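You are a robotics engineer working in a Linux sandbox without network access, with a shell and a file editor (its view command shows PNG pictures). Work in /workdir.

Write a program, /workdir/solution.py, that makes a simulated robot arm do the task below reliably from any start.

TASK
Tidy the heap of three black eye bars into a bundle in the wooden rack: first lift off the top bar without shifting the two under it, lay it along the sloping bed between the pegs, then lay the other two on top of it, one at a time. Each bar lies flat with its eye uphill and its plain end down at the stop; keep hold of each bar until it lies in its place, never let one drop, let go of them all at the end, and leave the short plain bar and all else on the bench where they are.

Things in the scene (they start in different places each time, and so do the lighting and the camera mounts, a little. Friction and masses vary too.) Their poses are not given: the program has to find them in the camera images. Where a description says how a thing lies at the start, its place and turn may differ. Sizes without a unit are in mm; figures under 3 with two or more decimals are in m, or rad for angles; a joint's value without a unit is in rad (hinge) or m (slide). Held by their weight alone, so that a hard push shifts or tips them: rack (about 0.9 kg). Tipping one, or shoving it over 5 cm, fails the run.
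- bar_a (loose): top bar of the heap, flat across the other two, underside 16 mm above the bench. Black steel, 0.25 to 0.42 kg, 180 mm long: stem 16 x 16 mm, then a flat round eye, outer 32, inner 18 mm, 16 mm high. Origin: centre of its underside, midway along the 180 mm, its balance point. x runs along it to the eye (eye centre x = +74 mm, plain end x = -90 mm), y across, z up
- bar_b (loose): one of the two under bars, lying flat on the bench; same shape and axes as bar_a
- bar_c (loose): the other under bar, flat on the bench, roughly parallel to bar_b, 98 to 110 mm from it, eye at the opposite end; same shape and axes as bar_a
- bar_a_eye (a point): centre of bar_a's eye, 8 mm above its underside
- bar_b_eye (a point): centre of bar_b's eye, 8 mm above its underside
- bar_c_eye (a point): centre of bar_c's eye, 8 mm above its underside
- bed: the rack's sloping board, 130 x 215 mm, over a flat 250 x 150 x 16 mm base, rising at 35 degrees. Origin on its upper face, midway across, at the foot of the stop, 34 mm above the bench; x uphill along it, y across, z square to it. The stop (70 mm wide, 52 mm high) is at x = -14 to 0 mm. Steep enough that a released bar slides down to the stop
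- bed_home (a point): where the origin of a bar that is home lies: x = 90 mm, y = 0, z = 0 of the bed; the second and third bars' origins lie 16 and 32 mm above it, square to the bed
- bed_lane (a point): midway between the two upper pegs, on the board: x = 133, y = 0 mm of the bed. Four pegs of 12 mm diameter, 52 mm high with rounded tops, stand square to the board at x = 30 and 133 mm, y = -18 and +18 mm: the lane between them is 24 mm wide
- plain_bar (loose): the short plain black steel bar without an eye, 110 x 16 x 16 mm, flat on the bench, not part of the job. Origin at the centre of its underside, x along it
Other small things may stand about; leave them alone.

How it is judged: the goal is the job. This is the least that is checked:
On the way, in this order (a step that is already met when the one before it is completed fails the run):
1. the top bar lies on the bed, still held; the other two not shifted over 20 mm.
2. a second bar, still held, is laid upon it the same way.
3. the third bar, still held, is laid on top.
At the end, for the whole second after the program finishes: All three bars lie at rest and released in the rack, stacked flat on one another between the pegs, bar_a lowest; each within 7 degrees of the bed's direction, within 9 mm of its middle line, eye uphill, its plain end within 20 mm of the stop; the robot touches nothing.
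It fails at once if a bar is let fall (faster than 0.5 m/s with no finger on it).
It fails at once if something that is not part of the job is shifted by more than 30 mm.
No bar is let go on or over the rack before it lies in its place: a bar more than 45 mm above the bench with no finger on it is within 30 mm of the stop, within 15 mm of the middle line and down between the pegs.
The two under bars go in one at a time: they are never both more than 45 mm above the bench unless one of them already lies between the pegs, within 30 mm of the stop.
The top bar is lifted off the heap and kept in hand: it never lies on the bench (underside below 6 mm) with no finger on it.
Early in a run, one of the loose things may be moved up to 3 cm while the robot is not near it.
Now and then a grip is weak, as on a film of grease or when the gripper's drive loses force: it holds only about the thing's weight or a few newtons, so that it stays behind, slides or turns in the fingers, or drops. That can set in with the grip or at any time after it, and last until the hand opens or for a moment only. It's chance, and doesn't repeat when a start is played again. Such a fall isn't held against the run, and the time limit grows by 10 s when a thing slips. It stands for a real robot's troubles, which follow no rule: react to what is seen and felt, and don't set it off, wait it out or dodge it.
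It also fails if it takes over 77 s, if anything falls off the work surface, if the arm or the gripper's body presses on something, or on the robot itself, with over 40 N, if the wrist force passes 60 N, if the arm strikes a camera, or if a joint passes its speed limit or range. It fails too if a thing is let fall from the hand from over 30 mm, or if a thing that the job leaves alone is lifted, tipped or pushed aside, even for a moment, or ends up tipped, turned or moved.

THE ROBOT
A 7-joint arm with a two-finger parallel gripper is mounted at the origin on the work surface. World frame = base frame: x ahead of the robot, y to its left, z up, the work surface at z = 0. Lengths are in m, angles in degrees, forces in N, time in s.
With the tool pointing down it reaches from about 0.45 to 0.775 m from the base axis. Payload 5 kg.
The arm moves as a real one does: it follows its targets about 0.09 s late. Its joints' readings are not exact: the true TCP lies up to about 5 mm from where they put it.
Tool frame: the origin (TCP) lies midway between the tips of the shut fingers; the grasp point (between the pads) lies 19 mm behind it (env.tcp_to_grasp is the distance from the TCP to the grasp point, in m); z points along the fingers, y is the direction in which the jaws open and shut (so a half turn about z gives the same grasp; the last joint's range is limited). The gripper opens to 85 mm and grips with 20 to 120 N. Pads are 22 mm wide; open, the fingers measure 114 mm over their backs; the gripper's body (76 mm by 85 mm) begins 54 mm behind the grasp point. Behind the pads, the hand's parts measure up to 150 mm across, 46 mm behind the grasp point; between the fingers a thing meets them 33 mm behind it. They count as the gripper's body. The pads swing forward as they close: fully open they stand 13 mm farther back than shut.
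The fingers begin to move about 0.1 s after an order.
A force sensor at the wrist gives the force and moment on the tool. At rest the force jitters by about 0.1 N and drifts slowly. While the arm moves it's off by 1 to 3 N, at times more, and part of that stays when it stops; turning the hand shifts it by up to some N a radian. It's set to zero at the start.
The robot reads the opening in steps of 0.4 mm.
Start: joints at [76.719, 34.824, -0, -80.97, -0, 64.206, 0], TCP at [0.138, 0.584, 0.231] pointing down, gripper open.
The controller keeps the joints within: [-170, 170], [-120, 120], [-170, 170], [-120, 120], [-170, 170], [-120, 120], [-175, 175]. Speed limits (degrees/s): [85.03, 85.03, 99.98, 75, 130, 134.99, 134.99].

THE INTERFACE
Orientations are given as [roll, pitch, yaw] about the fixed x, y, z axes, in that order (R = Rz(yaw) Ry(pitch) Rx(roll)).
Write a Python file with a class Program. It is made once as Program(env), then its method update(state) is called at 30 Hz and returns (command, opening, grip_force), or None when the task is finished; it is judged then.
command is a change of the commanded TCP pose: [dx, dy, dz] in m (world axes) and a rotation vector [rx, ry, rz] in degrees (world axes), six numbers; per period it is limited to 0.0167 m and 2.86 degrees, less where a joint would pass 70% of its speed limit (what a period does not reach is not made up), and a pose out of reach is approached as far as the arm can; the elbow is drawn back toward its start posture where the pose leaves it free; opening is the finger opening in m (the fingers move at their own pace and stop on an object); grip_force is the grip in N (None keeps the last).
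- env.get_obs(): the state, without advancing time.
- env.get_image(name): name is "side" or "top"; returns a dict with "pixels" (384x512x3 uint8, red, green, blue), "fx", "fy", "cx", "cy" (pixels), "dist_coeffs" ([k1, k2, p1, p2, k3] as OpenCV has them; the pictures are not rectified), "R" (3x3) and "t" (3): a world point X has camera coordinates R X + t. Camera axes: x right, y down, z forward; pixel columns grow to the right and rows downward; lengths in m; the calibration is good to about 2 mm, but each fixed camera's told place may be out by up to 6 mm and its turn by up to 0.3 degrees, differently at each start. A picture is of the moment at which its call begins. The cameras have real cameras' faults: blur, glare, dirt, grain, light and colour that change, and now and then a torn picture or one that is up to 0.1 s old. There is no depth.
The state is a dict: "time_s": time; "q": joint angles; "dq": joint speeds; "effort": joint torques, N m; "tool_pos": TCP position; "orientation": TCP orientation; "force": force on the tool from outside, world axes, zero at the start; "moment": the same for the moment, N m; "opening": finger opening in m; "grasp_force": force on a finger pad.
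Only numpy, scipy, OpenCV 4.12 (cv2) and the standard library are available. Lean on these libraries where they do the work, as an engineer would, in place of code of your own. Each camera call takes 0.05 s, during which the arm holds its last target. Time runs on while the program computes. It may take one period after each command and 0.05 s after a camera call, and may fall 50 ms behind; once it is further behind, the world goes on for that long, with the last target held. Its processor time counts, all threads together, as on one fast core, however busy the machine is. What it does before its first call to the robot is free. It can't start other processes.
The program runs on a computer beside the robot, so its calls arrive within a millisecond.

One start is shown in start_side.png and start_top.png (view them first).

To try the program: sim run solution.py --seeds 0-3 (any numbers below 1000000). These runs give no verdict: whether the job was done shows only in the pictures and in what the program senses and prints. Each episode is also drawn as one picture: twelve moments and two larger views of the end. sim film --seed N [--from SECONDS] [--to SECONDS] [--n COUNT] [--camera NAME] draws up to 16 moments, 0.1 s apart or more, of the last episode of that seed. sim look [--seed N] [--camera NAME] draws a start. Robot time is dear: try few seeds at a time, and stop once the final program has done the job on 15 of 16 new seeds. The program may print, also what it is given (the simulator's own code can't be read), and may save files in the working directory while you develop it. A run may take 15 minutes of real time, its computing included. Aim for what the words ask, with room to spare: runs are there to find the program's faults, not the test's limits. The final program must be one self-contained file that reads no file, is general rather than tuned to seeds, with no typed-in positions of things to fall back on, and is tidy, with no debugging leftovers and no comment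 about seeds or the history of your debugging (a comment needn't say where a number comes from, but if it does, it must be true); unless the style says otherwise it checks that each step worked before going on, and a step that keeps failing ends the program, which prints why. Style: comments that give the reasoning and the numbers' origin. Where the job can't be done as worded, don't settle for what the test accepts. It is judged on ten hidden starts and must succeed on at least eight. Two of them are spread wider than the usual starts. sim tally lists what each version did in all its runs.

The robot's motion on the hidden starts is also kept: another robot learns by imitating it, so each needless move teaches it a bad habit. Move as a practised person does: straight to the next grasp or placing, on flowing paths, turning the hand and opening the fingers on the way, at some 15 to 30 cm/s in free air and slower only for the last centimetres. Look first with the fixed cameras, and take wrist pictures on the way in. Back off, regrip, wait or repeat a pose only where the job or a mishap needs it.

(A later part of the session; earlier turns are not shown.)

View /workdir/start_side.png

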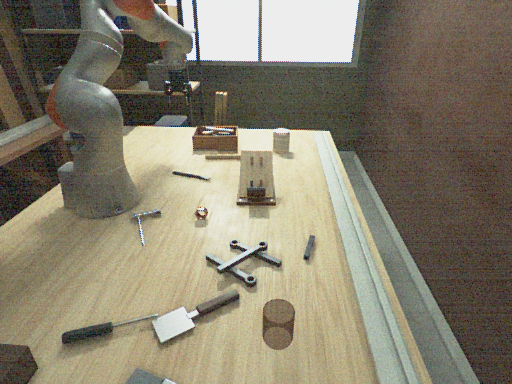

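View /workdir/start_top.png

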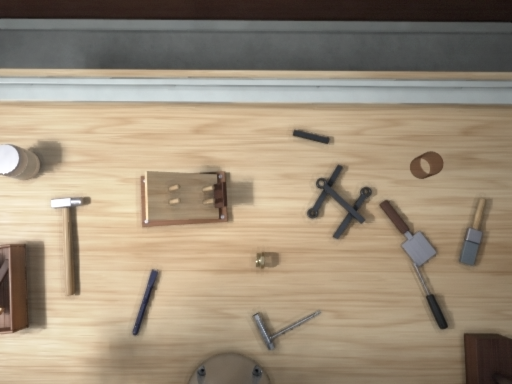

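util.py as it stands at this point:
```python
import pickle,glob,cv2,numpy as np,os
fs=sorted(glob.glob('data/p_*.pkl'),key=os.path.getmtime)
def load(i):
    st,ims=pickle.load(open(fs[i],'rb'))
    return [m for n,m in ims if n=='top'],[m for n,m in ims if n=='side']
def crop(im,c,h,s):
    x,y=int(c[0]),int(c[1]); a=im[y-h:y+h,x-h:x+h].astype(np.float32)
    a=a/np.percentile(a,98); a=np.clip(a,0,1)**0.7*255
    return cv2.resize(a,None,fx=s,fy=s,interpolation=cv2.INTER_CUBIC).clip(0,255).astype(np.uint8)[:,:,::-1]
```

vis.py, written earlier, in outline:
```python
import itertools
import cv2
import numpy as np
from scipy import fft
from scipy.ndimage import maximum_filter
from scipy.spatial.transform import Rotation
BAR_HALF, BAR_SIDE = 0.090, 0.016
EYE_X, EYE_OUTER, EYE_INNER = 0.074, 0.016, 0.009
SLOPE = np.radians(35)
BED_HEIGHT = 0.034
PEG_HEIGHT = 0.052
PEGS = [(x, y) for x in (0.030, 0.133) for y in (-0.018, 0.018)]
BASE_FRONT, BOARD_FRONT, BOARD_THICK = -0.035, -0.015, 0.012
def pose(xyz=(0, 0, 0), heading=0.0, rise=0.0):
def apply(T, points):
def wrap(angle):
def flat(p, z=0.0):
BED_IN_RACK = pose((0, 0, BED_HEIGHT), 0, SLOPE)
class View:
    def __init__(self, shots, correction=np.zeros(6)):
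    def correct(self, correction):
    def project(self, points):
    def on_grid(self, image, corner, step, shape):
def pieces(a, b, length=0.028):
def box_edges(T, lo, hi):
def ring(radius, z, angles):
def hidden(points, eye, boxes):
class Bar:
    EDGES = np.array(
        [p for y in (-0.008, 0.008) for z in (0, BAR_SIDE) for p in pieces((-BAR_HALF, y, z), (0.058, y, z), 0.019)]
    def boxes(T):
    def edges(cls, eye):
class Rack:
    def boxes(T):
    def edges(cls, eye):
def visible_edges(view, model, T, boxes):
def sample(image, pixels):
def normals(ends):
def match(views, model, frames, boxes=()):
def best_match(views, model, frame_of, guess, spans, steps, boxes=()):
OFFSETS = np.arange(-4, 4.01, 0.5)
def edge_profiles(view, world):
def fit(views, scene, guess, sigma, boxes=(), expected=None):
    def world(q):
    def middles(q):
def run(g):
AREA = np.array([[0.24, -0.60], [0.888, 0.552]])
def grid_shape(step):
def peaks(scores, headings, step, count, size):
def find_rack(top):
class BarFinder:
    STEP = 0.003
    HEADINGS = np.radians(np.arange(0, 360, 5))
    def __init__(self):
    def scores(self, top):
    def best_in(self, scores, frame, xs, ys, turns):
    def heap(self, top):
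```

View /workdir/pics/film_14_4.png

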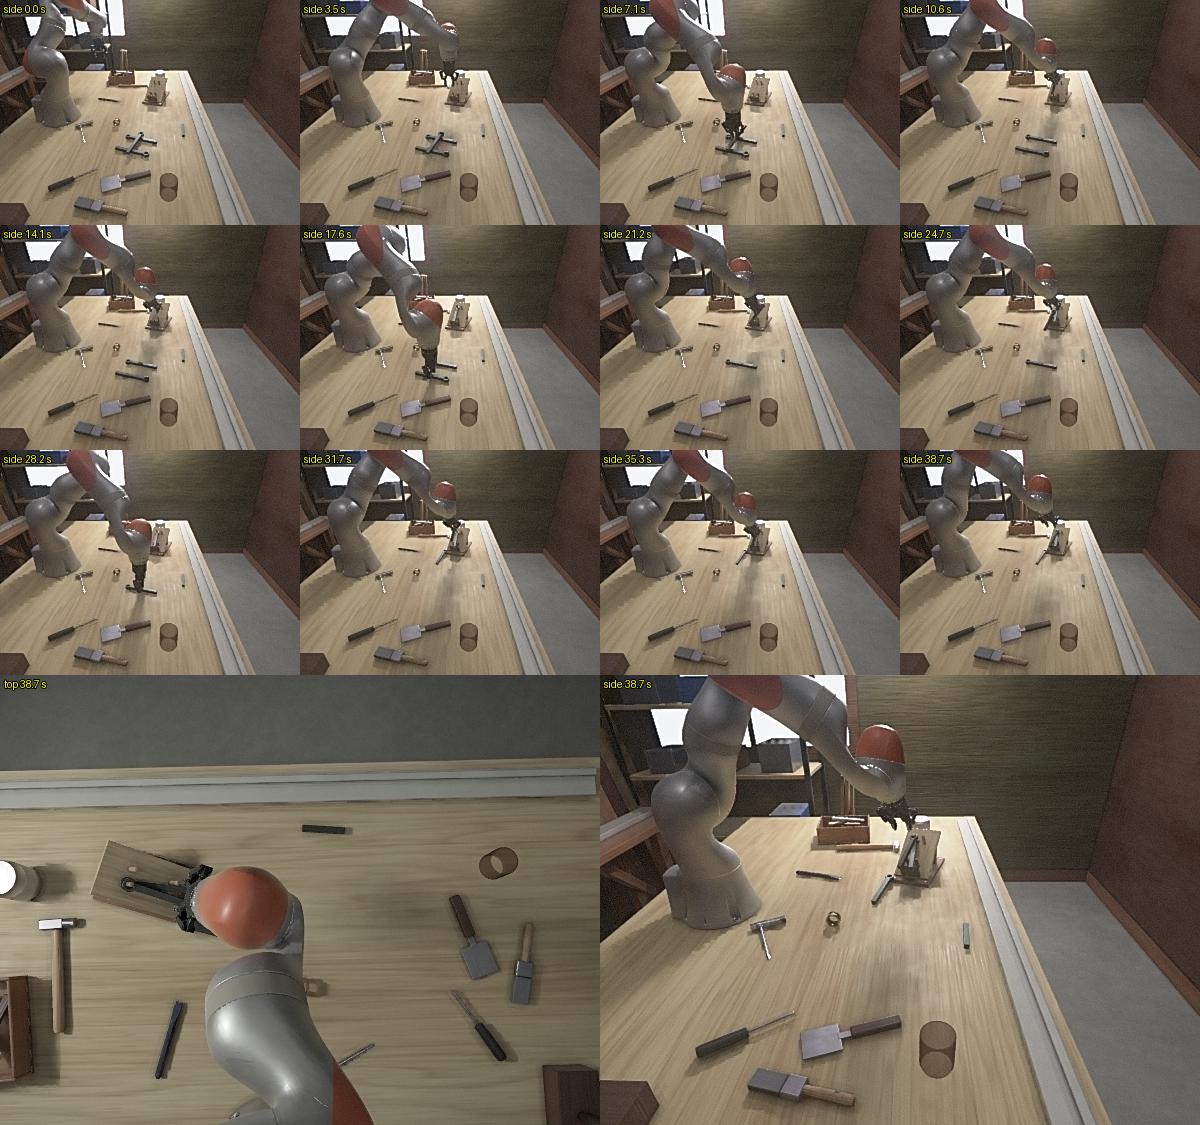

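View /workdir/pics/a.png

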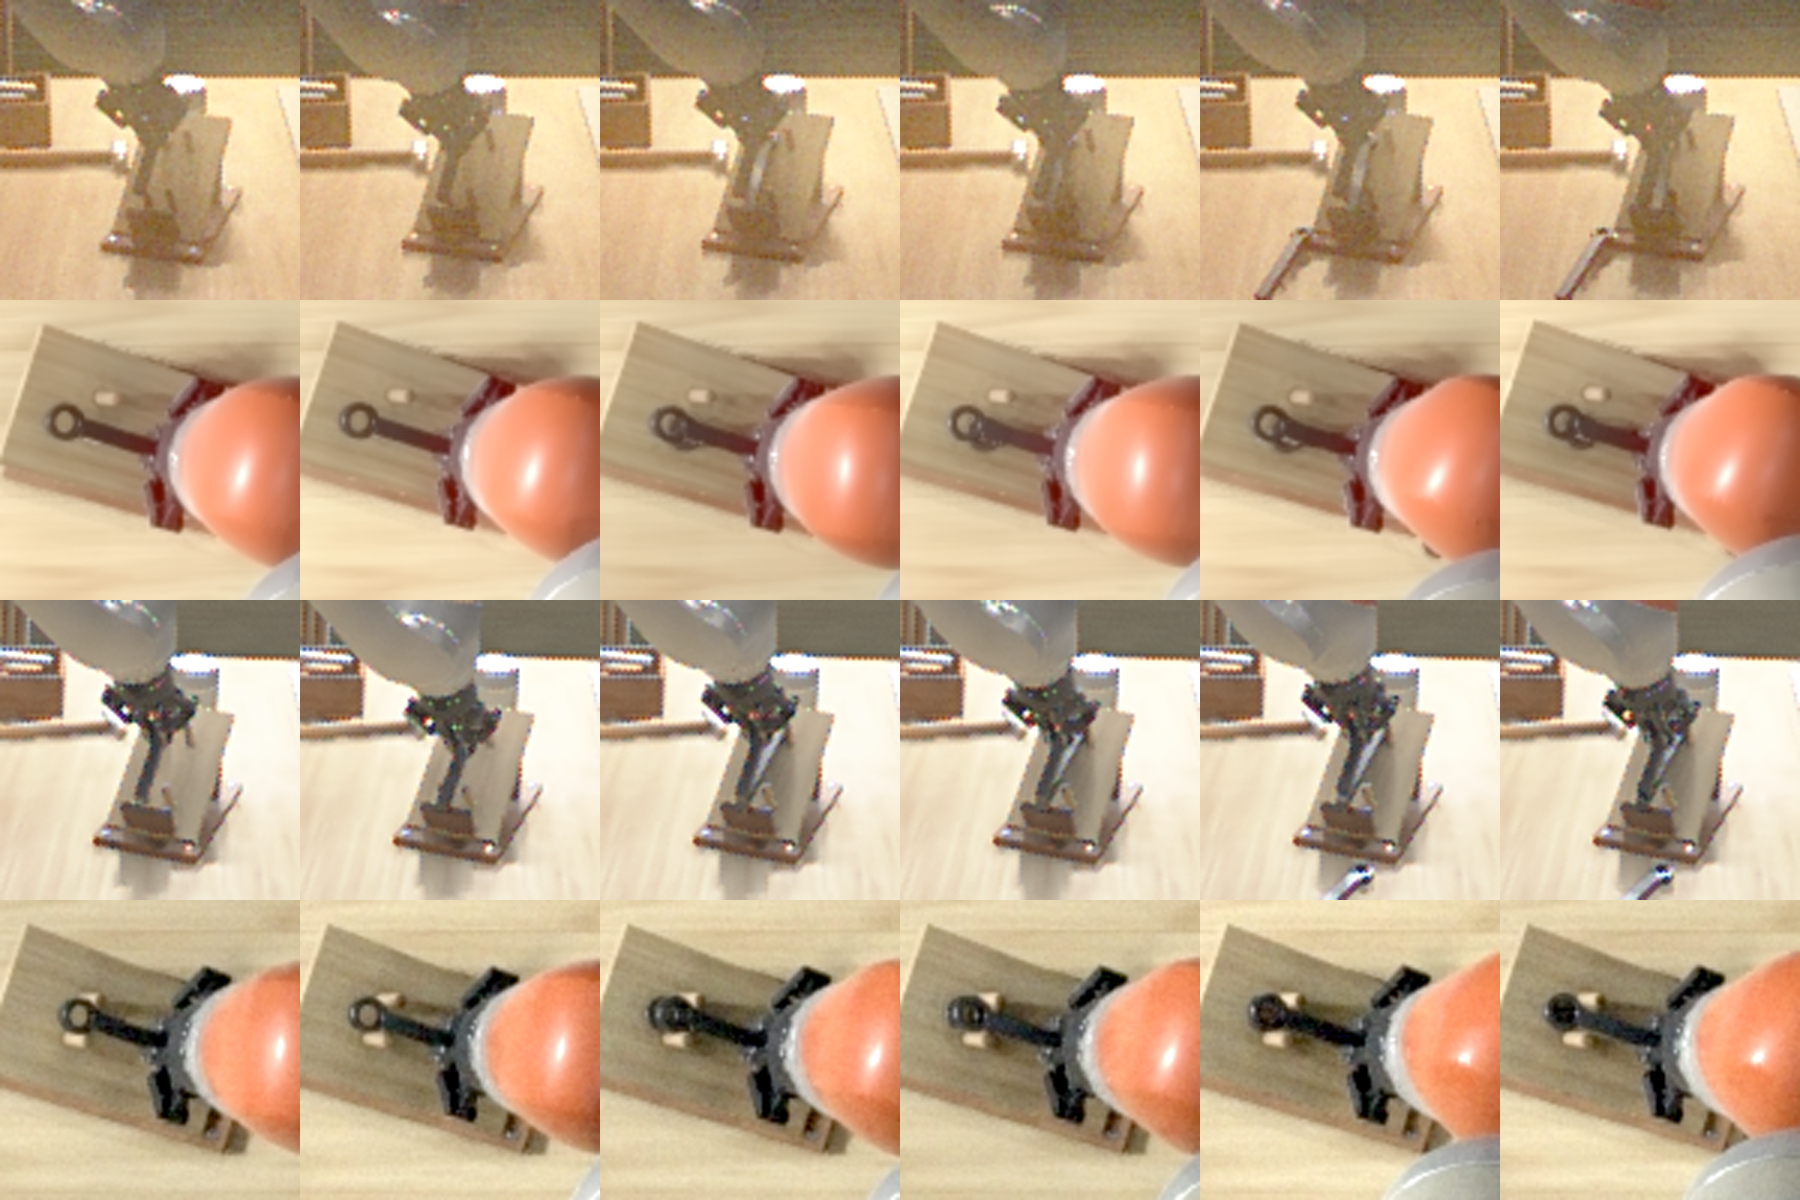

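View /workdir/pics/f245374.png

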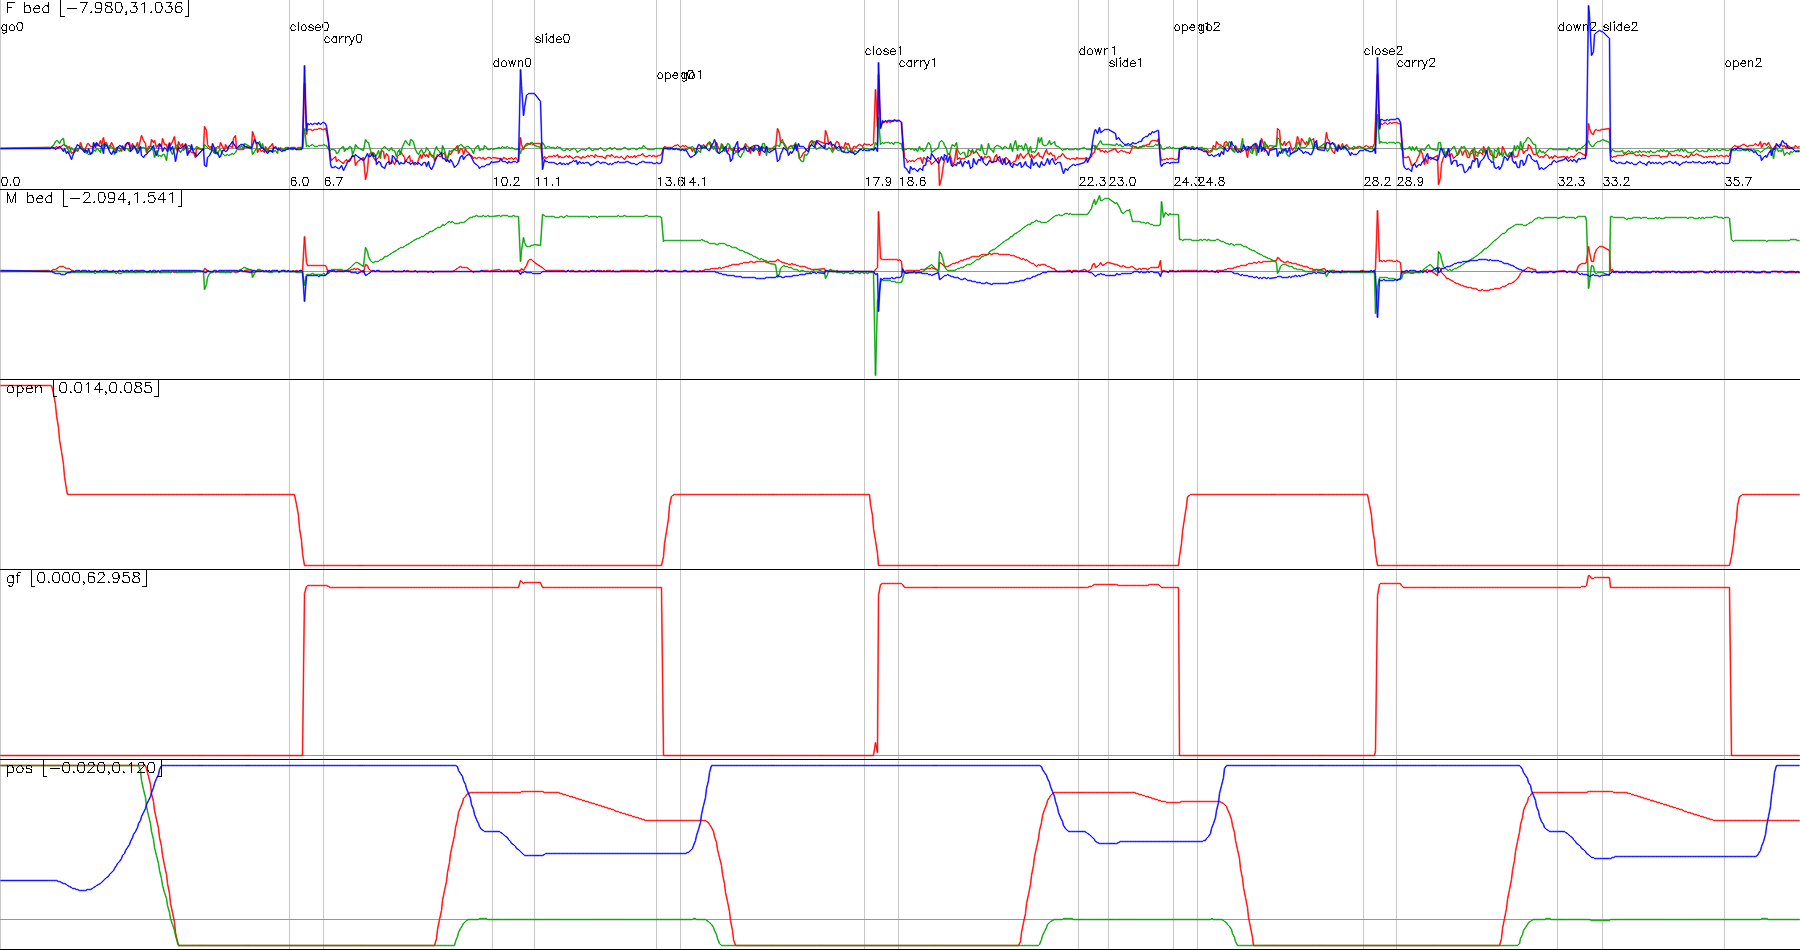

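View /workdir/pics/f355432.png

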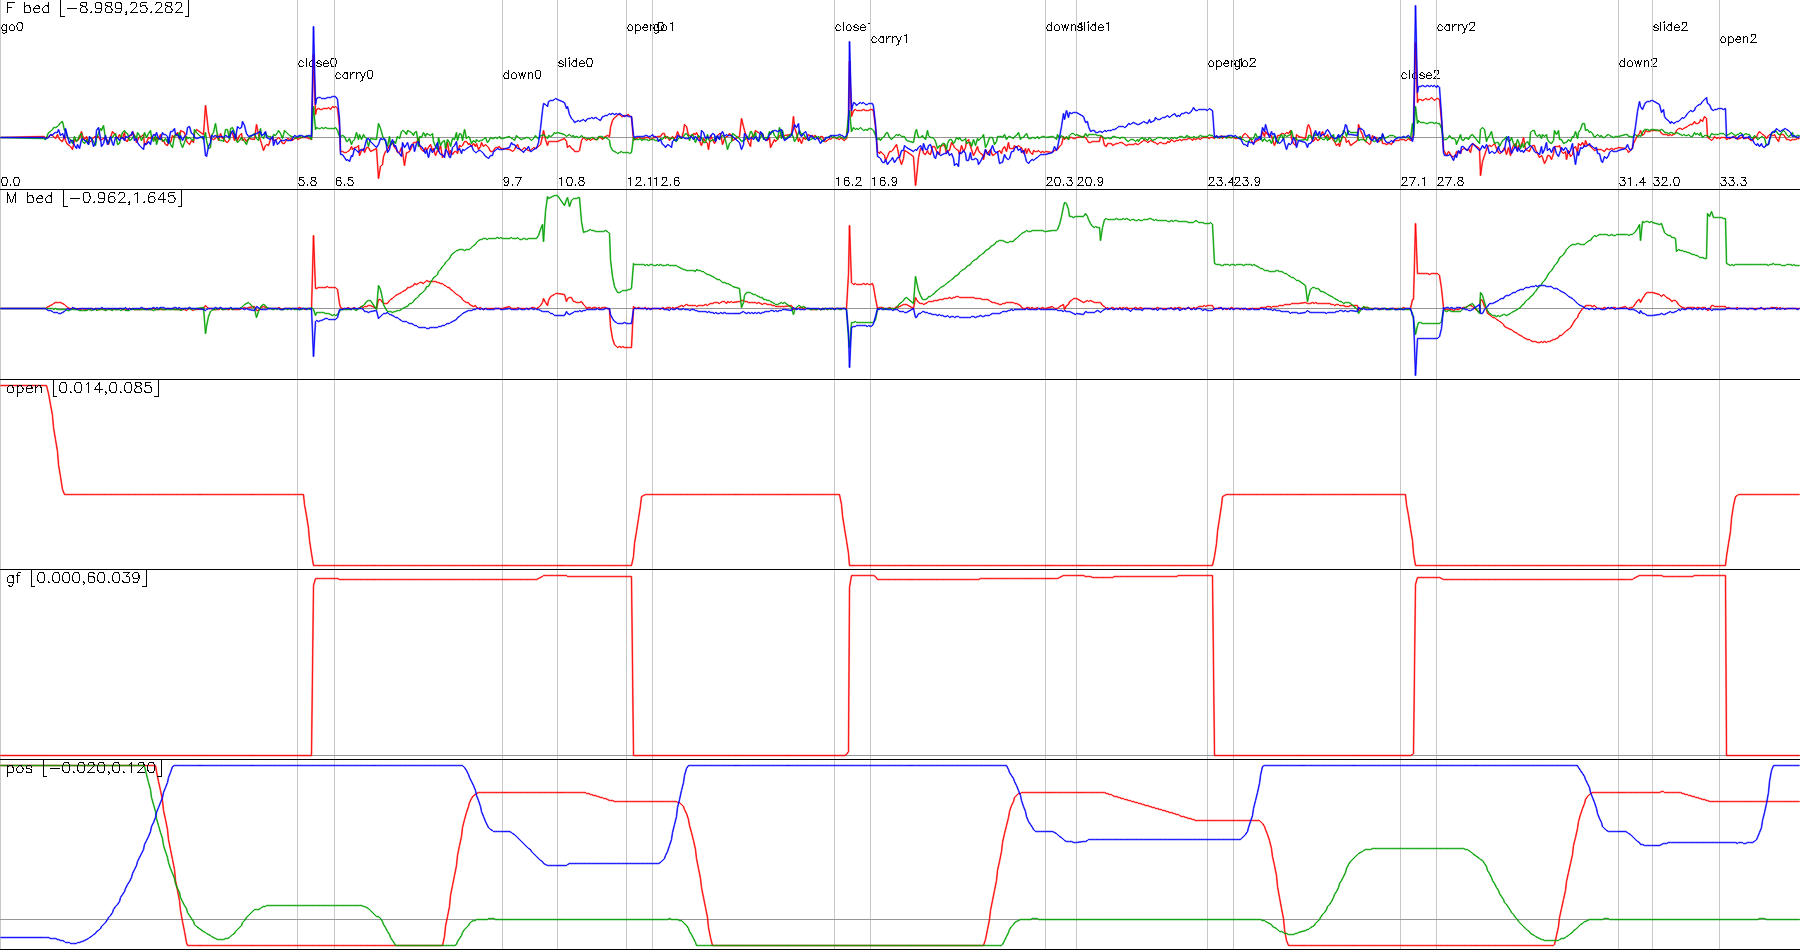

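```bash
cd /workdir; cat >> vis.py <<'E'


def hand_frame(state):
    H = np.eye(4)
    H[:3, :3] = Rotation.from_euler("xyz", state["orientation"], degrees=True).as_matrix() * (1, -1, -1)
    H[:3, 3] = state["tool_pos"]
    return H


def robot_boxes(state):
    H, jaw = hand_frame(state), state["opening"] / 2
    boxes = [(H, (-w, -d, z0), (w, d, z1)) for w, d, z0, z1 in (
        (0.015, jaw + 0.018, -0.012, 0.045), (0.021, 0.068, 0.045, 0.120), (0.042, 0.045, 0.070, 0.160), (0.055, 0.055, 0.160, 0.240), (0.085, 0.085, 0.240, 0.380))]
    q1, q2 = np.radians(state["q"][:2])
    elbow = np.array([0, 0, 0.36]) + 0.42 * np.array([np.sin(q2) * np.cos(q1), np.sin(q2) * np.sin(q1), np.cos(q2)])
    for end in (np.array([0, 0, 0.36]), apply(H, (0, 0, 0.2994))):
        link = end - elbow
        frame = pose(elbow, np.arctan2(link[1], link[0]), np.arctan2(link[2], np.hypot(*link[:2])))
        boxes.append((frame, (-0.08, -0.09, -0.08), (np.linalg.norm(link), 0.09, 0.08)))
    return boxes
E
cat > t6.py <<'E'
from util import *
from vis import *
import time
np.set_printoptions(precision=1,suppress=True)
def draw(v,things,bx,c,h=40,s=4):
    x,y=np.round(v.project(np.array(c))).astype(int)
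    im=np.ascontiguousarray(crop(np.pad(v.image,((h,h),(h,h),(0,0))),(x+h,y+h),h,s))
    for m,T in things:
        for e in v.project(apply(T,visible_edges(v,m,T,bx))):
            q=((e-[x-h,y-h]+0.5)*s-0.5)*16
            cv2.line(im,tuple(q[0].astype(int)),tuple(q[1].astype(int)),(0,255,0),1,cv2.LINE_AA,4)
    return im
if __name__=='__main__':
 L=[]
 for tag in (245374,355432):
    log,shots,q=pickle.load(open(f'data/r_{tag}.pkl','rb'))
    bed=flat(q[:3])@BED_IN_RACK; R=[];R2=[]
    for (l,_,st,a),(_,_,st2,b) in zip(shots[::2],shots[1::2]):
        if l not in('hover',): continue
        vs,vt=View([a],q[18:]),View([b],q[12:18]); H=hand_frame(st)
        if H[2,0]<0: H=H@pose(heading=np.pi)
        bx=robot_boxes(st)
        f=lambda p:H@pose(p[:3]+(0,0,-.004),p[3],p[4])
        p,sc=best_match([vs,vt],Bar,f,np.zeros(5),(.012,.012,.009,0,0),(.003,.002,.003,1,1),bx+Rack.boxes(flat(q[:3])))
        p2=fit([vs,vt],lambda p:[(Bar,f(p))],p,(.01,.01,.006,.01,.02),bx+Rack.boxes(flat(q[:3])),np.zeros(5))
        r=fit([vs,vt],lambda p:[(Rack,flat(p))],q[:3],(.005,.005,.03),bx+Bar.boxes(f(p2)))
        print(l,p*1e3,round(sc,2),p2*1e3,(r-q[:3])*1e3)
        for v,RR in((vs,R),(vt,R2)): RR.append(draw(v,[(Bar,f(p2)),(Rack,flat(r))],bx,apply(bed,(.09,0,.05))))
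    L.append(np.hstack(R+R2))
 cv2.imwrite('pics/a.png',np.vstack(L))
E
python3 t6.py
```

View /workdir/pics/a.png

```text
hover [ 3. -4.  6.  0.  0.] 0.58 [ 0.  -3.8  0.2 -3.1 -1.6] [17.8 -9.  -3.4]
hover [-3. -4.  3.  0.  0.] 0.53 [-5.9 -3.8 -0.4 -1.8 -0.4] [ 19.2  -2.7 -12.9]
hover [-3. -4. -3.  0.  0.] 0.52 [-5.5 -4.1 -0.8 -1.2 -0.5] [ 18.   -4.7 -11.4]
hover [ 0. -8.  3.  0.  0.] 0.68 [-4.2 -8.1 -4.1  0.5 -1.6] [14.6  9.9  1.1]
hover [ 6. -8.  3.  0.  0.] 0.57 [ 4.  -7.6 -4.5  1.8 -1.3] [15.  10.   2.8]
hover [ 9. -8.  0.  0.  0.] 0.6 [ 1.5 -8.6 -2.2  1.8  0.6] [15.1 10.   2.3]
```

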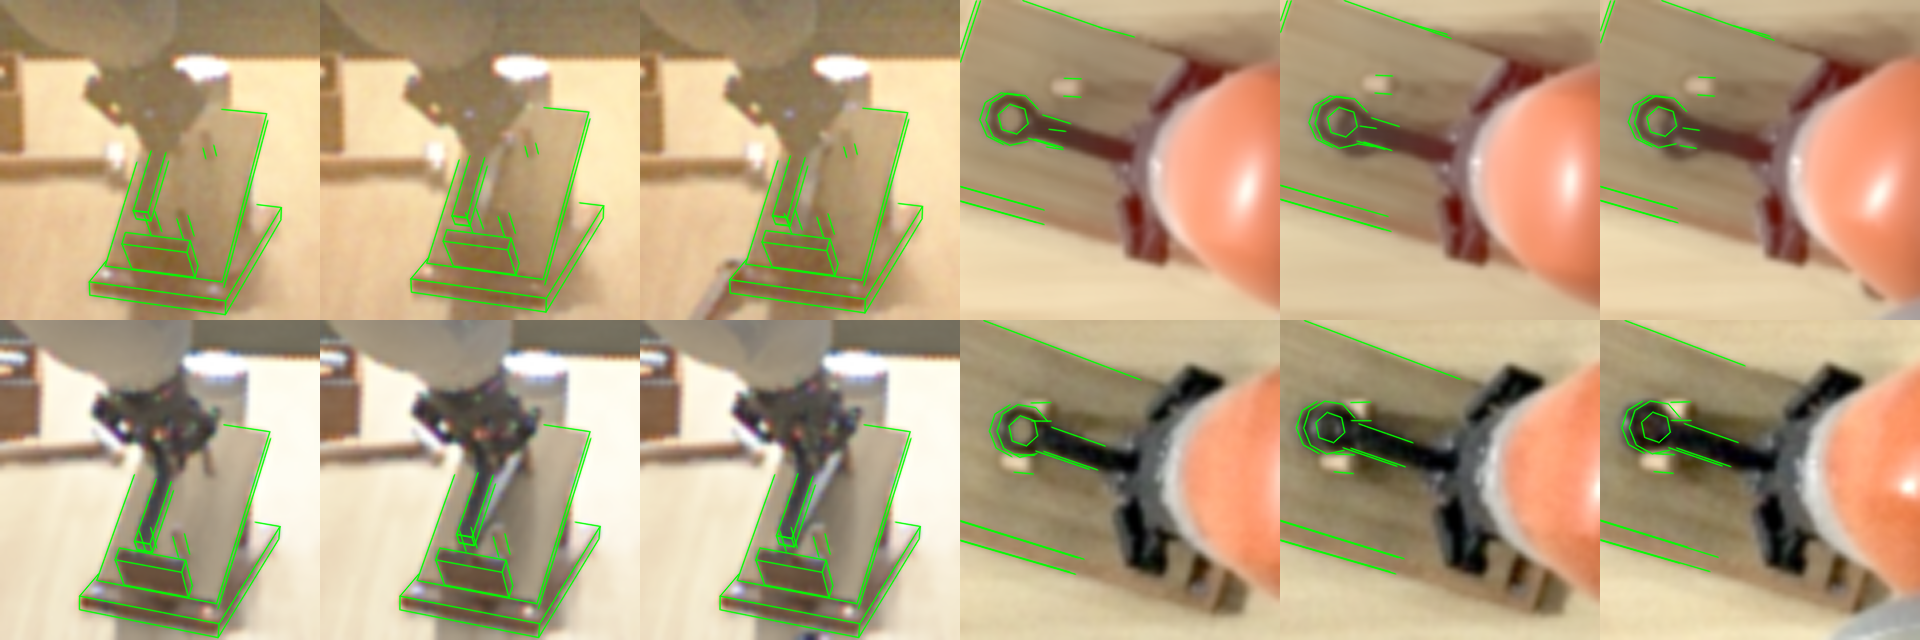

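```bash
cd /workdir; cat > t7.py <<'E'
from util import *
from vis import *
np.set_printoptions(precision=1,suppress=True)
L=[]
for tag in (245374,355432):
    log,shots,q=pickle.load(open(f'data/r_{tag}.pkl','rb'))
    R=[]
    for (l,_,st,a),(_,_,st2,b) in list(zip(shots[::2],shots[1::2]))[:7]:
        vs,vt=View([a],q[18:]),View([b],q[12:18]); bx=robot_boxes(st)
        o=[]
        for v in (vs,vt):
            r,sc=best_match([v],Rack,flat,q[:3],(.033,.033,0),(.003,.003,1),bx); o+=[(r-q[:3])*1e3,round(sc,2)]
            r,sc=best_match([v],Bar,flat,q[6:9],(.033,.033,0),(.003,.003,1),bx); o+=[(r-q[6:9])*1e3,round(sc,2),match([v],Bar,[flat(q[6:9])],bx)[1]]
        print(l,st['time_s'],*o)
        if l in('pre0','pre1','lift') and len(R)<3:R.append(np.vstack([a['pixels'],b['pixels']])[:,:,::-1])
    L.append(np.hstack(R))
cv2.imwrite('pics/a.png',np.vstack(L))
E
python3 t7.py
```

View /workdir/pics/a.png

```text
pre0 4.075 [15. -3.  0.] 0.41 [0. 0. 0.] 0.57 44 [18. -9.  0.] 0.46 [0. 0. 0.] 0.65 44
pre1 5.075 [ 18. -15.   0.] 0.37 [0. 0. 0.] 0.6 44 [18. -9.  0.] 0.45 [0. 0. 0.] 0.0 0
lift 7.4083 [18. -9.  0.] 0.38 [0. 0. 0.] 0.64 44 [18. -9.  0.] 0.46 [0. 0. 0.] 0.0 0
hover 10.2083 [18. -3.  0.] 0.39 [0. 0. 0.] 0.64 44 [18. -9.  0.] 0.46 [0. 0. 0.] 0.72 44
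down 11.075 [18.  3.  0.] 0.36 [0. 0. 0.] 0.65 44 [21. -3.  0.] 0.46 [0. 0. 0.] 0.71 44
pre0 15.9417 [18.  3.  0.] 0.39 [0. 0. 0.] 0.64 44 [21.  0.  0.] 0.45 [0. 0. 0.] 0.67 19
pre1 16.9417 [18.  3.  0.] 0.32 [0. 0. 0.] 0.64 44 [21.  0.  0.] 0.44 [0. 0. 0.] 0.0 0
pre0 3.8083 [15. 15.  0.] 0.52 [0. 0. 0.] 0.59 46 [15. 12.  0.] 0.53 [0. 0. 0.] 0.67 43
pre1 4.8083 [15. 15.  0.] 0.55 [0. 0. 0.] 0.57 46 [15. 12.  0.] 0.56 [0. 0. 0.] 0.0 0
lift 7.175 [15. 15.  0.] 0.56 [0. 0. 0.] 0.61 46 [15. 12.  0.] 0.54 [0. 0. 0.] 0.0 0
hover 9.7417 [15. 15.  0.] 0.54 [0. 0. 0.] 0.65 46 [15.  9.  0.] 0.54 [0. 0. 0.] 0.71 43
down 10.8083 [15. 15.  0.] 0.53 [0. 0. 0.] 0.66 46 [15. 12.  0.] 0.5 [3. 0. 0.] 0.71 43
pre0 14.2083 [15. 15.  0.] 0.54 [0. 0. 0.] 0.67 46 [15. 12.  0.] 0.54 [0. 0. 0.] 0.0 0
pre1 15.2083 [15. 15.  0.] 0.47 [0. 0. 0.] 0.64 46 [15.  9.  0.] 0.54 [0. 0. 0.] 0.0 0
```

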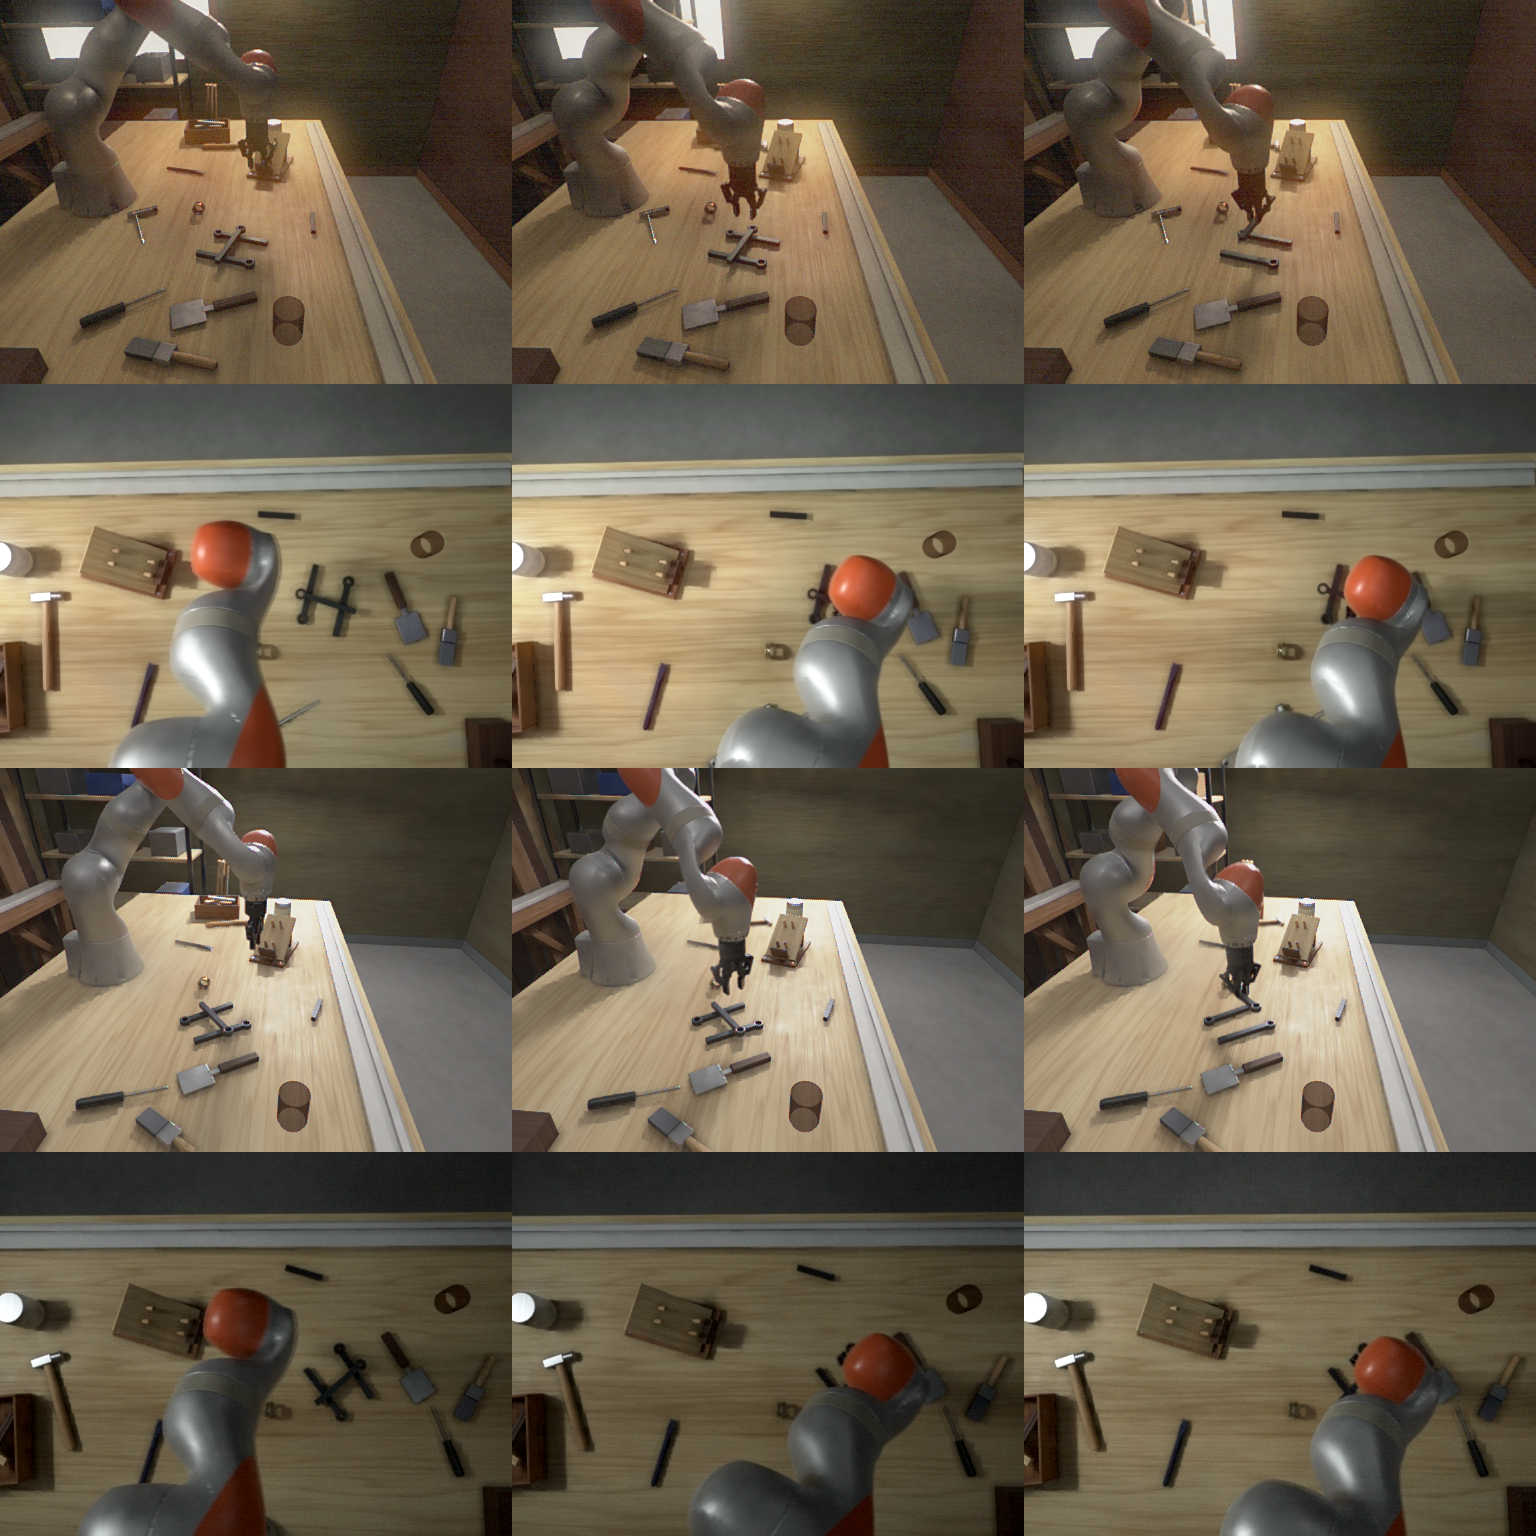

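```bash
cd /workdir; cat > t8.py <<'E'
from util import *
from vis import *
np.set_printoptions(precision=2,suppress=True,linewidth=200)
log,shots,q=pickle.load(open(f'data/r_245374.pkl','rb'))
bed=flat(q[:3])@BED_IN_RACK;B=bed[:3,:3]
for ph,n0,n1 in(('down0',-4,32),('close1',-2,30),('open0',0,12)):
  i0=[l[0] for l in log].index(ph)
  for l,st,h,o in log[i0+n0:i0+n1]:
    if ph=='close1': B=np.eye(3)
    print(l,round(st['time_s'],3),((h[:3]-bed[:3,3])@B*1e3),((st['tool_pos']-bed[:3,3])@B*1e3),st['force']@B,st['moment']@B,round(st['opening']*1e3,1),round(st['grasp_force'],1))
E
python3 t8.py
```

```text
carry0 10.075 [99.  0. 68.] [98.79  0.23 68.04] [-2.21  0.11 -3.57] [0.02 1.1  0.  ] 14.2 58.7
carry0 10.108 [99.  0. 68.] [98.8   0.18 67.93] [-2.1  -0.18 -3.61] [ 0.01  1.12 -0.  ] 14.2 58.7
carry0 10.142 [99.  0. 68.] [98.8   0.15 67.9 ] [-1.92 -0.26 -3.53] [-0.    1.11 -0.  ] 14.2 58.7
carry0 10.175 [99.  0. 68.] [98.81  0.12 67.9 ] [-2.13 -0.11 -2.98] [ 0.01  1.11 -0.01] 14.2 58.7
down0 10.208 [99.    0.   66.67] [98.81  0.1  67.9 ] [-2.01 -0.26 -3.2 ] [ 0.01  1.1  -0.  ] 14.2 58.7
down0 10.342 [99.    0.   65.33] [98.82  0.1  67.89] [-2.34  0.14 -2.8 ] [ 0.04  1.12 -0.  ] 14.2 58.7
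down0 10.375 [99.  0. 64.] [98.84  0.05 67.62] [-2.17  0.04 -2.23] [ 0.02  1.1  -0.01] 14.2 58.7
down0 10.408 [99.    0.   62.67] [98.83 -0.02 66.88] [-2.38  0.47 -2.8 ] [ 0.    1.12 -0.01] 14.2 58.7
down0 10.442 [99.    0.   61.33] [98.83 -0.01 65.81] [-2.04  0.16 -2.82] [ 0.01  1.12 -0.01] 14.2 58.7
down0 10.475 [99.  0. 60.] [98.82  0.01 64.57] [-2.3   0.16 -2.87] [ 0.    1.12 -0.01] 14.2 58.7
down0 10.508 [99.    0.   58.67] [98.82  0.04 63.26] [-2.53  0.39 -3.3 ] [ 0.01  1.12 -0.01] 14.2 58.7
down0 10.542 [99.    0.   57.33] [98.81  0.06 61.93] [-2.19  0.25 -2.98] [ 0.02  1.11 -0.01] 14.2 58.7
down0 10.575 [99.  0. 56.] [98.82  0.07 60.6 ] [-2.16 -0.11 -3.19] [0.01 1.11 0.  ] 14.2 58.7
down0 10.608 [99.    0.   54.67] [98.81  0.08 59.26] [-1.95  0.04 -3.12] [0.01 1.1  0.  ] 14.2 58.7
down0 10.642 [99.    0.   53.33] [98.81  0.09 57.92] [-2.41 -0.1  -2.97] [-0.    1.12 -0.01] 14.2 58.7
down0 10.675 [99.  0. 52.] [98.81  0.08 56.59] [-2.02 -0.18 -2.84] [ 0.01  1.11 -0.01] 14.2 58.7
down0 10.708 [99.    0.   50.67] [98.81  0.08 55.26] [-2.23 -0.31 -3.18] [ 0.02  1.11 -0.  ] 14.2 58.7
down0 10.742 [99.    0.   49.33] [98.81  0.08 53.93] [-2.98 -0.01 -2.98] [ 0.01  1.11 -0.01] 14.2 58.7
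down0 10.775 [99.    0.   49.33] [98.99 -0.16 52.84] [ 2.36 -1.09 17.04] [ 0.02  0.2  -0.05] 14.2 61.1
down0 10.808 [99.    0.   49.33] [99.11 -0.37 51.65] [ 0.71 -0.25 13.51] [ 0.07  0.41 -0.03] 14.2 60.7
down0 10.842 [99.    0.   49.33] [99.11 -0.35 50.62] [-0.26 -0.33  7.06] [ 0.02  0.67 -0.02] 14.2 60.0
down0 10.875 [99.    0.   49.33] [99.05 -0.24 49.98] [0.29 0.37 8.91] [ 0.06  0.58 -0.01] 14.2 60.2
down0 10.908 [99.    0.   49.33] [99.05 -0.23 49.72] [ 0.97  0.53 11.35] [ 0.13  0.51 -0.02] 14.2 60.4
down0 10.942 [99.    0.   49.33] [99.08 -0.26 49.64] [ 1.1   0.69 11.75] [ 0.21  0.5  -0.03] 14.2 60.5
down0 10.975 [99.    0.   49.33] [99.09 -0.27 49.62] [ 0.86  0.99 11.95] [ 0.24  0.5  -0.03] 14.2 60.5
down0 11.008 [99.    0.   49.33] [99.08 -0.28 49.63] [ 1.09  1.19 11.96] [ 0.25  0.52 -0.03] 14.2 60.5
down0 11.042 [99.    0.   49.33] [99.07 -0.32 49.65] [ 0.81  1.2  11.81] [ 0.21  0.53 -0.04] 14.2 60.5
slide0 11.075 [99.    0.   51.33] [99.07 -0.32 49.64] [ 0.96  0.5  11.85] [ 0.18  0.53 -0.05] 14.2 60.5
slide0 11.208 [99.    0.   51.33] [99.09 -0.31 49.65] [ 0.98  0.2  10.22] [ 0.09  0.52 -0.04] 14.2 60.4
slide0 11.242 [99.    0.   51.33] [99.01 -0.18 49.97] [-2.41  1.16 -4.56] [ 0.08  1.15 -0.01] 14.2 58.6
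slide0 11.275 [99.    0.   51.33] [98.88  0.02 50.5 ] [-1.85  0.5  -2.48] [ 0.03  1.13 -0.01] 14.2 58.7
slide0 11.308 [99.    0.   51.33] [98.83  0.05 50.91] [-2.14 -0.09 -2.89] [ 0.01  1.11 -0.01] 14.2 58.7
slide0 11.342 [99.    0.   51.33] [98.82  0.04 51.13] [-1.91  0.29 -2.89] [ 0.01  1.1  -0.  ] 14.2 58.7
slide0 11.375 [99.    0.   51.33] [98.83  0.04 51.22] [-1.79  0.28 -3.08] [ 0.01  1.11 -0.01] 14.2 58.7
slide0 11.408 [99.    0.   51.33] [98.82  0.05 51.25] [-1.79  0.25 -3.18] [ 0.02  1.1  -0.  ] 14.2 58.7
slide0 11.442 [99.    0.   51.33] [98.82  0.07 51.25] [-1.79  0.22 -3.18] [ 0.01  1.1  -0.01] 14.2 58.7
go1 17.842 [ -95.66 -540.7   -30.  ] [ -95.74 -540.66  -29.92] [ 0.17  0.59 -0.01] [ 0.02 -0.01 -0.01] 42.1 0.0
go1 17.875 [ -95.66 -540.7   -30.  ] [ -95.72 -540.68  -29.99] [ 0.11  0.62 -0.13] [ 0.02 -0.01 -0.01] 42.1 0.0
close1 17.908 [ -95.66 -540.7   -30.  ] [ -95.7  -540.68  -30.01] [0.36 0.99 0.33] [ 0.03 -0.02 -0.  ] 42.1 0.0
close1 17.942 [ -95.66 -540.7   -30.  ] [ -95.69 -540.7   -30.01] [0.25 0.83 0.04] [ 0.03 -0.01 -0.  ] 42.1 0.0
close1 17.975 [ -95.66 -540.7   -30.  ] [ -95.68 -540.7   -30.01] [0.39 0.85 0.12] [ 0.03 -0.01 -0.  ] 42.1 0.0
close1 18.008 [ -95.66 -540.7   -30.  ] [ -95.67 -540.71  -30.  ] [0.57 0.69 0.06] [ 0.03 -0.01 -0.01] 42.1 0.0
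close1 18.042 [ -95.66 -540.7   -30.  ] [ -95.67 -540.71  -30.01] [0.48 0.58 0.09] [ 0.03 -0.01 -0.01] 38.3 0.0
close1 18.075 [ -95.66 -540.7   -30.  ] [ -95.66 -540.7   -30.  ] [0.29 0.84 0.16] [ 0.03 -0.01 -0.  ] 33.7 0.0
close1 18.108 [ -95.66 -540.7   -30.  ] [ -95.67 -540.7   -30.01] [0.48 0.91 0.2 ] [ 0.02 -0.02 -0.01] 28.7 0.0
close1 18.142 [ -95.66 -540.7   -30.  ] [ -95.66 -540.69  -30.  ] [ 1.71 10.25  7.48] [ 2.03 -0.54 -0.03] 23.7 4.3
close1 18.175 [ -95.66 -540.7   -30.  ] [ -95.63 -540.62  -29.99] [0.76 4.19 2.05] [ 0.59 -0.09  0.  ] 18.8 1.0
close1 18.208 [ -95.66 -540.7   -30.  ] [ -95.62 -540.67  -29.93] [-5.68  4.25 24.47] [0.95 1.22 0.02] 14.2 55.7
close1 18.242 [ -95.66 -540.7   -30.  ] [ -95.56 -540.78  -29.77] [-0.52  1.38  5.97] [0.3  0.21 0.02] 14.2 59.7
close1 18.275 [ -95.66 -540.7   -30.  ] [ -95.55 -540.77  -29.78] [-0.92  1.42  8.19] [0.25 0.23 0.01] 14.2 60.0
close1 18.308 [ -95.66 -540.7   -30.  ] [ -95.56 -540.77  -29.78] [-0.66  1.62  7.87] [0.26 0.21 0.02] 14.2 59.9
close1 18.342 [ -95.66 -540.7   -30.  ] [ -95.55 -540.77  -29.77] [-0.77  1.56  8.19] [0.25 0.21 0.02] 14.2 59.9
close1 18.375 [ -95.66 -540.7   -30.  ] [ -95.54 -540.77  -29.77] [-0.78  1.5   8.03] [0.26 0.22 0.02] 14.2 59.9
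close1 18.408 [ -95.66 -540.7   -30.  ] [ -95.54 -540.77  -29.77] [-0.76  1.5   8.29] [0.26 0.21 0.01] 14.2 60.0
close1 18.442 [ -95.66 -540.7   -30.  ] [ -95.54 -540.77  -29.76] [-0.61  1.35  8.14] [0.26 0.21 0.02] 14.2 60.0
close1 18.475 [ -95.66 -540.7   -30.  ] [ -95.53 -540.76  -29.76] [-0.73  1.97  8.14] [0.28 0.2  0.03] 14.2 60.0
close1 18.508 [ -95.66 -540.7   -30.  ] [ -95.54 -540.76  -29.77] [-0.44  1.55  8.32] [0.28 0.2  0.02] 14.2 60.0
close1 18.542 [ -95.66 -540.7   -30.  ] [ -95.53 -540.76  -29.76] [-0.68  2.01  8.4 ] [0.28 0.2  0.02] 14.2 60.0
close1 18.575 [ -95.66 -540.7   -30.  ] [ -95.53 -540.76  -29.76] [-0.8   1.62  8.24] [0.29 0.19 0.03] 14.2 60.0
carry1 18.608 [ -95.66 -540.7   -29.97] [ -95.53 -540.76  -29.76] [-0.72  1.69  8.41] [0.29 0.18 0.02] 14.2 60.0
carry1 18.642 [ -95.66 -540.7   -29.76] [ -95.52 -540.76  -29.76] [-0.51  1.63  8.27] [0.3  0.19 0.04] 14.2 60.0
carry1 18.675 [ -95.66 -540.7   -29.21] [ -95.52 -540.76  -29.75] [-0.51  1.59  7.84] [0.28 0.15 0.03] 14.2 60.0
carry1 18.708 [ -95.66 -540.7   -28.16] [ -95.52 -540.75  -29.71] [0.88 0.97 3.24] [ 0.14 -0.09  0.03] 14.2 59.5
carry1 18.742 [ -95.66 -540.7   -26.49] [ -95.59 -540.7   -29.62] [ 0.52  0.75 -4.59] [ 0.03 -0.01 -0.02] 14.2 58.6
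carry1 18.775 [ -95.66 -540.7   -24.11] [ -95.74 -540.62  -29.29] [ 0.35  0.44 -5.09] [ 0.04  0.03 -0.02] 14.2 58.6
carry1 18.808 [ -95.66 -540.7   -20.97] [ -95.84 -540.56  -28.5 ] [ 0.26  0.25 -5.68] [ 0.04  0.02 -0.01] 14.2 58.6
carry1 18.842 [ -95.66 -540.7   -17.06] [ -95.9  -540.53  -27.11] [ 0.3   0.83 -5.96] [ 0.04  0.02 -0.01] 14.2 58.6
carry1 18.875 [ -95.66 -540.7   -12.4 ] [ -95.92 -540.51  -25.05] [ 0.28 -0.13 -5.  ] [ 0.03  0.02 -0.  ] 14.2 58.6
open0 13.608 [ 9.77 32.18 86.22] [ 9.66 32.1  86.05] [ 0.23  0.29 -3.59] [-1.06  0.33  0.  ] 14.2 58.7
open0 13.642 [ 9.77 32.18 86.22] [ 9.66 32.11 86.05] [ 0.26  0.56 -3.5 ] [-1.05  0.32  0.01] 14.2 58.7
open0 13.675 [ 9.77 32.18 86.22] [ 9.66 32.11 86.05] [ 0.17  0.47 -3.6 ] [-1.05  0.33  0.01] 14.2 58.6
open0 13.708 [ 9.77 32.18 86.22] [ 9.66 32.11 86.05] [ 0.3   0.6  -3.38] [-1.04  0.34 -0.  ] 14.2 58.6
open0 13.742 [ 9.77 32.18 86.22] [ 9.66 32.12 86.06] [0.35 0.13 0.04] [-0.58  0.18 -0.  ] 17.6 0.0
open0 13.775 [ 9.77 32.18 86.22] [ 9.72 32.16 86.14] [0.04 0.39 0.12] [-0.59  0.18  0.01] 22.6 0.0
open0 13.808 [ 9.77 32.18 86.22] [ 9.75 32.17 86.19] [ 0.16  0.17 -0.02] [-0.6   0.18  0.01] 27.6 0.0
open0 13.842 [ 9.77 32.18 86.22] [ 9.76 32.18 86.21] [0.39 0.03 0.08] [-0.6   0.18 -0.  ] 32.6 0.0
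open0 13.875 [ 9.77 32.18 86.22] [ 9.77 32.18 86.22] [0.36 0.17 0.04] [-0.6   0.18  0.  ] 37.5 0.0
open0 13.908 [ 9.77 32.18 86.22] [ 9.77 32.18 86.22] [ 0.16  0.09 -0.02] [-0.59  0.18 -0.  ] 41.4 0.0
open0 13.942 [ 9.77 32.18 86.22] [ 9.77 32.18 86.22] [0.28 0.13 0.14] [-0.6   0.19  0.01] 41.7 0.0
open0 13.975 [ 9.77 32.18 86.22] [ 9.76 32.18 86.21] [0.31 0.6  0.02] [-0.59  0.19  0.  ] 42.1 0.0
```

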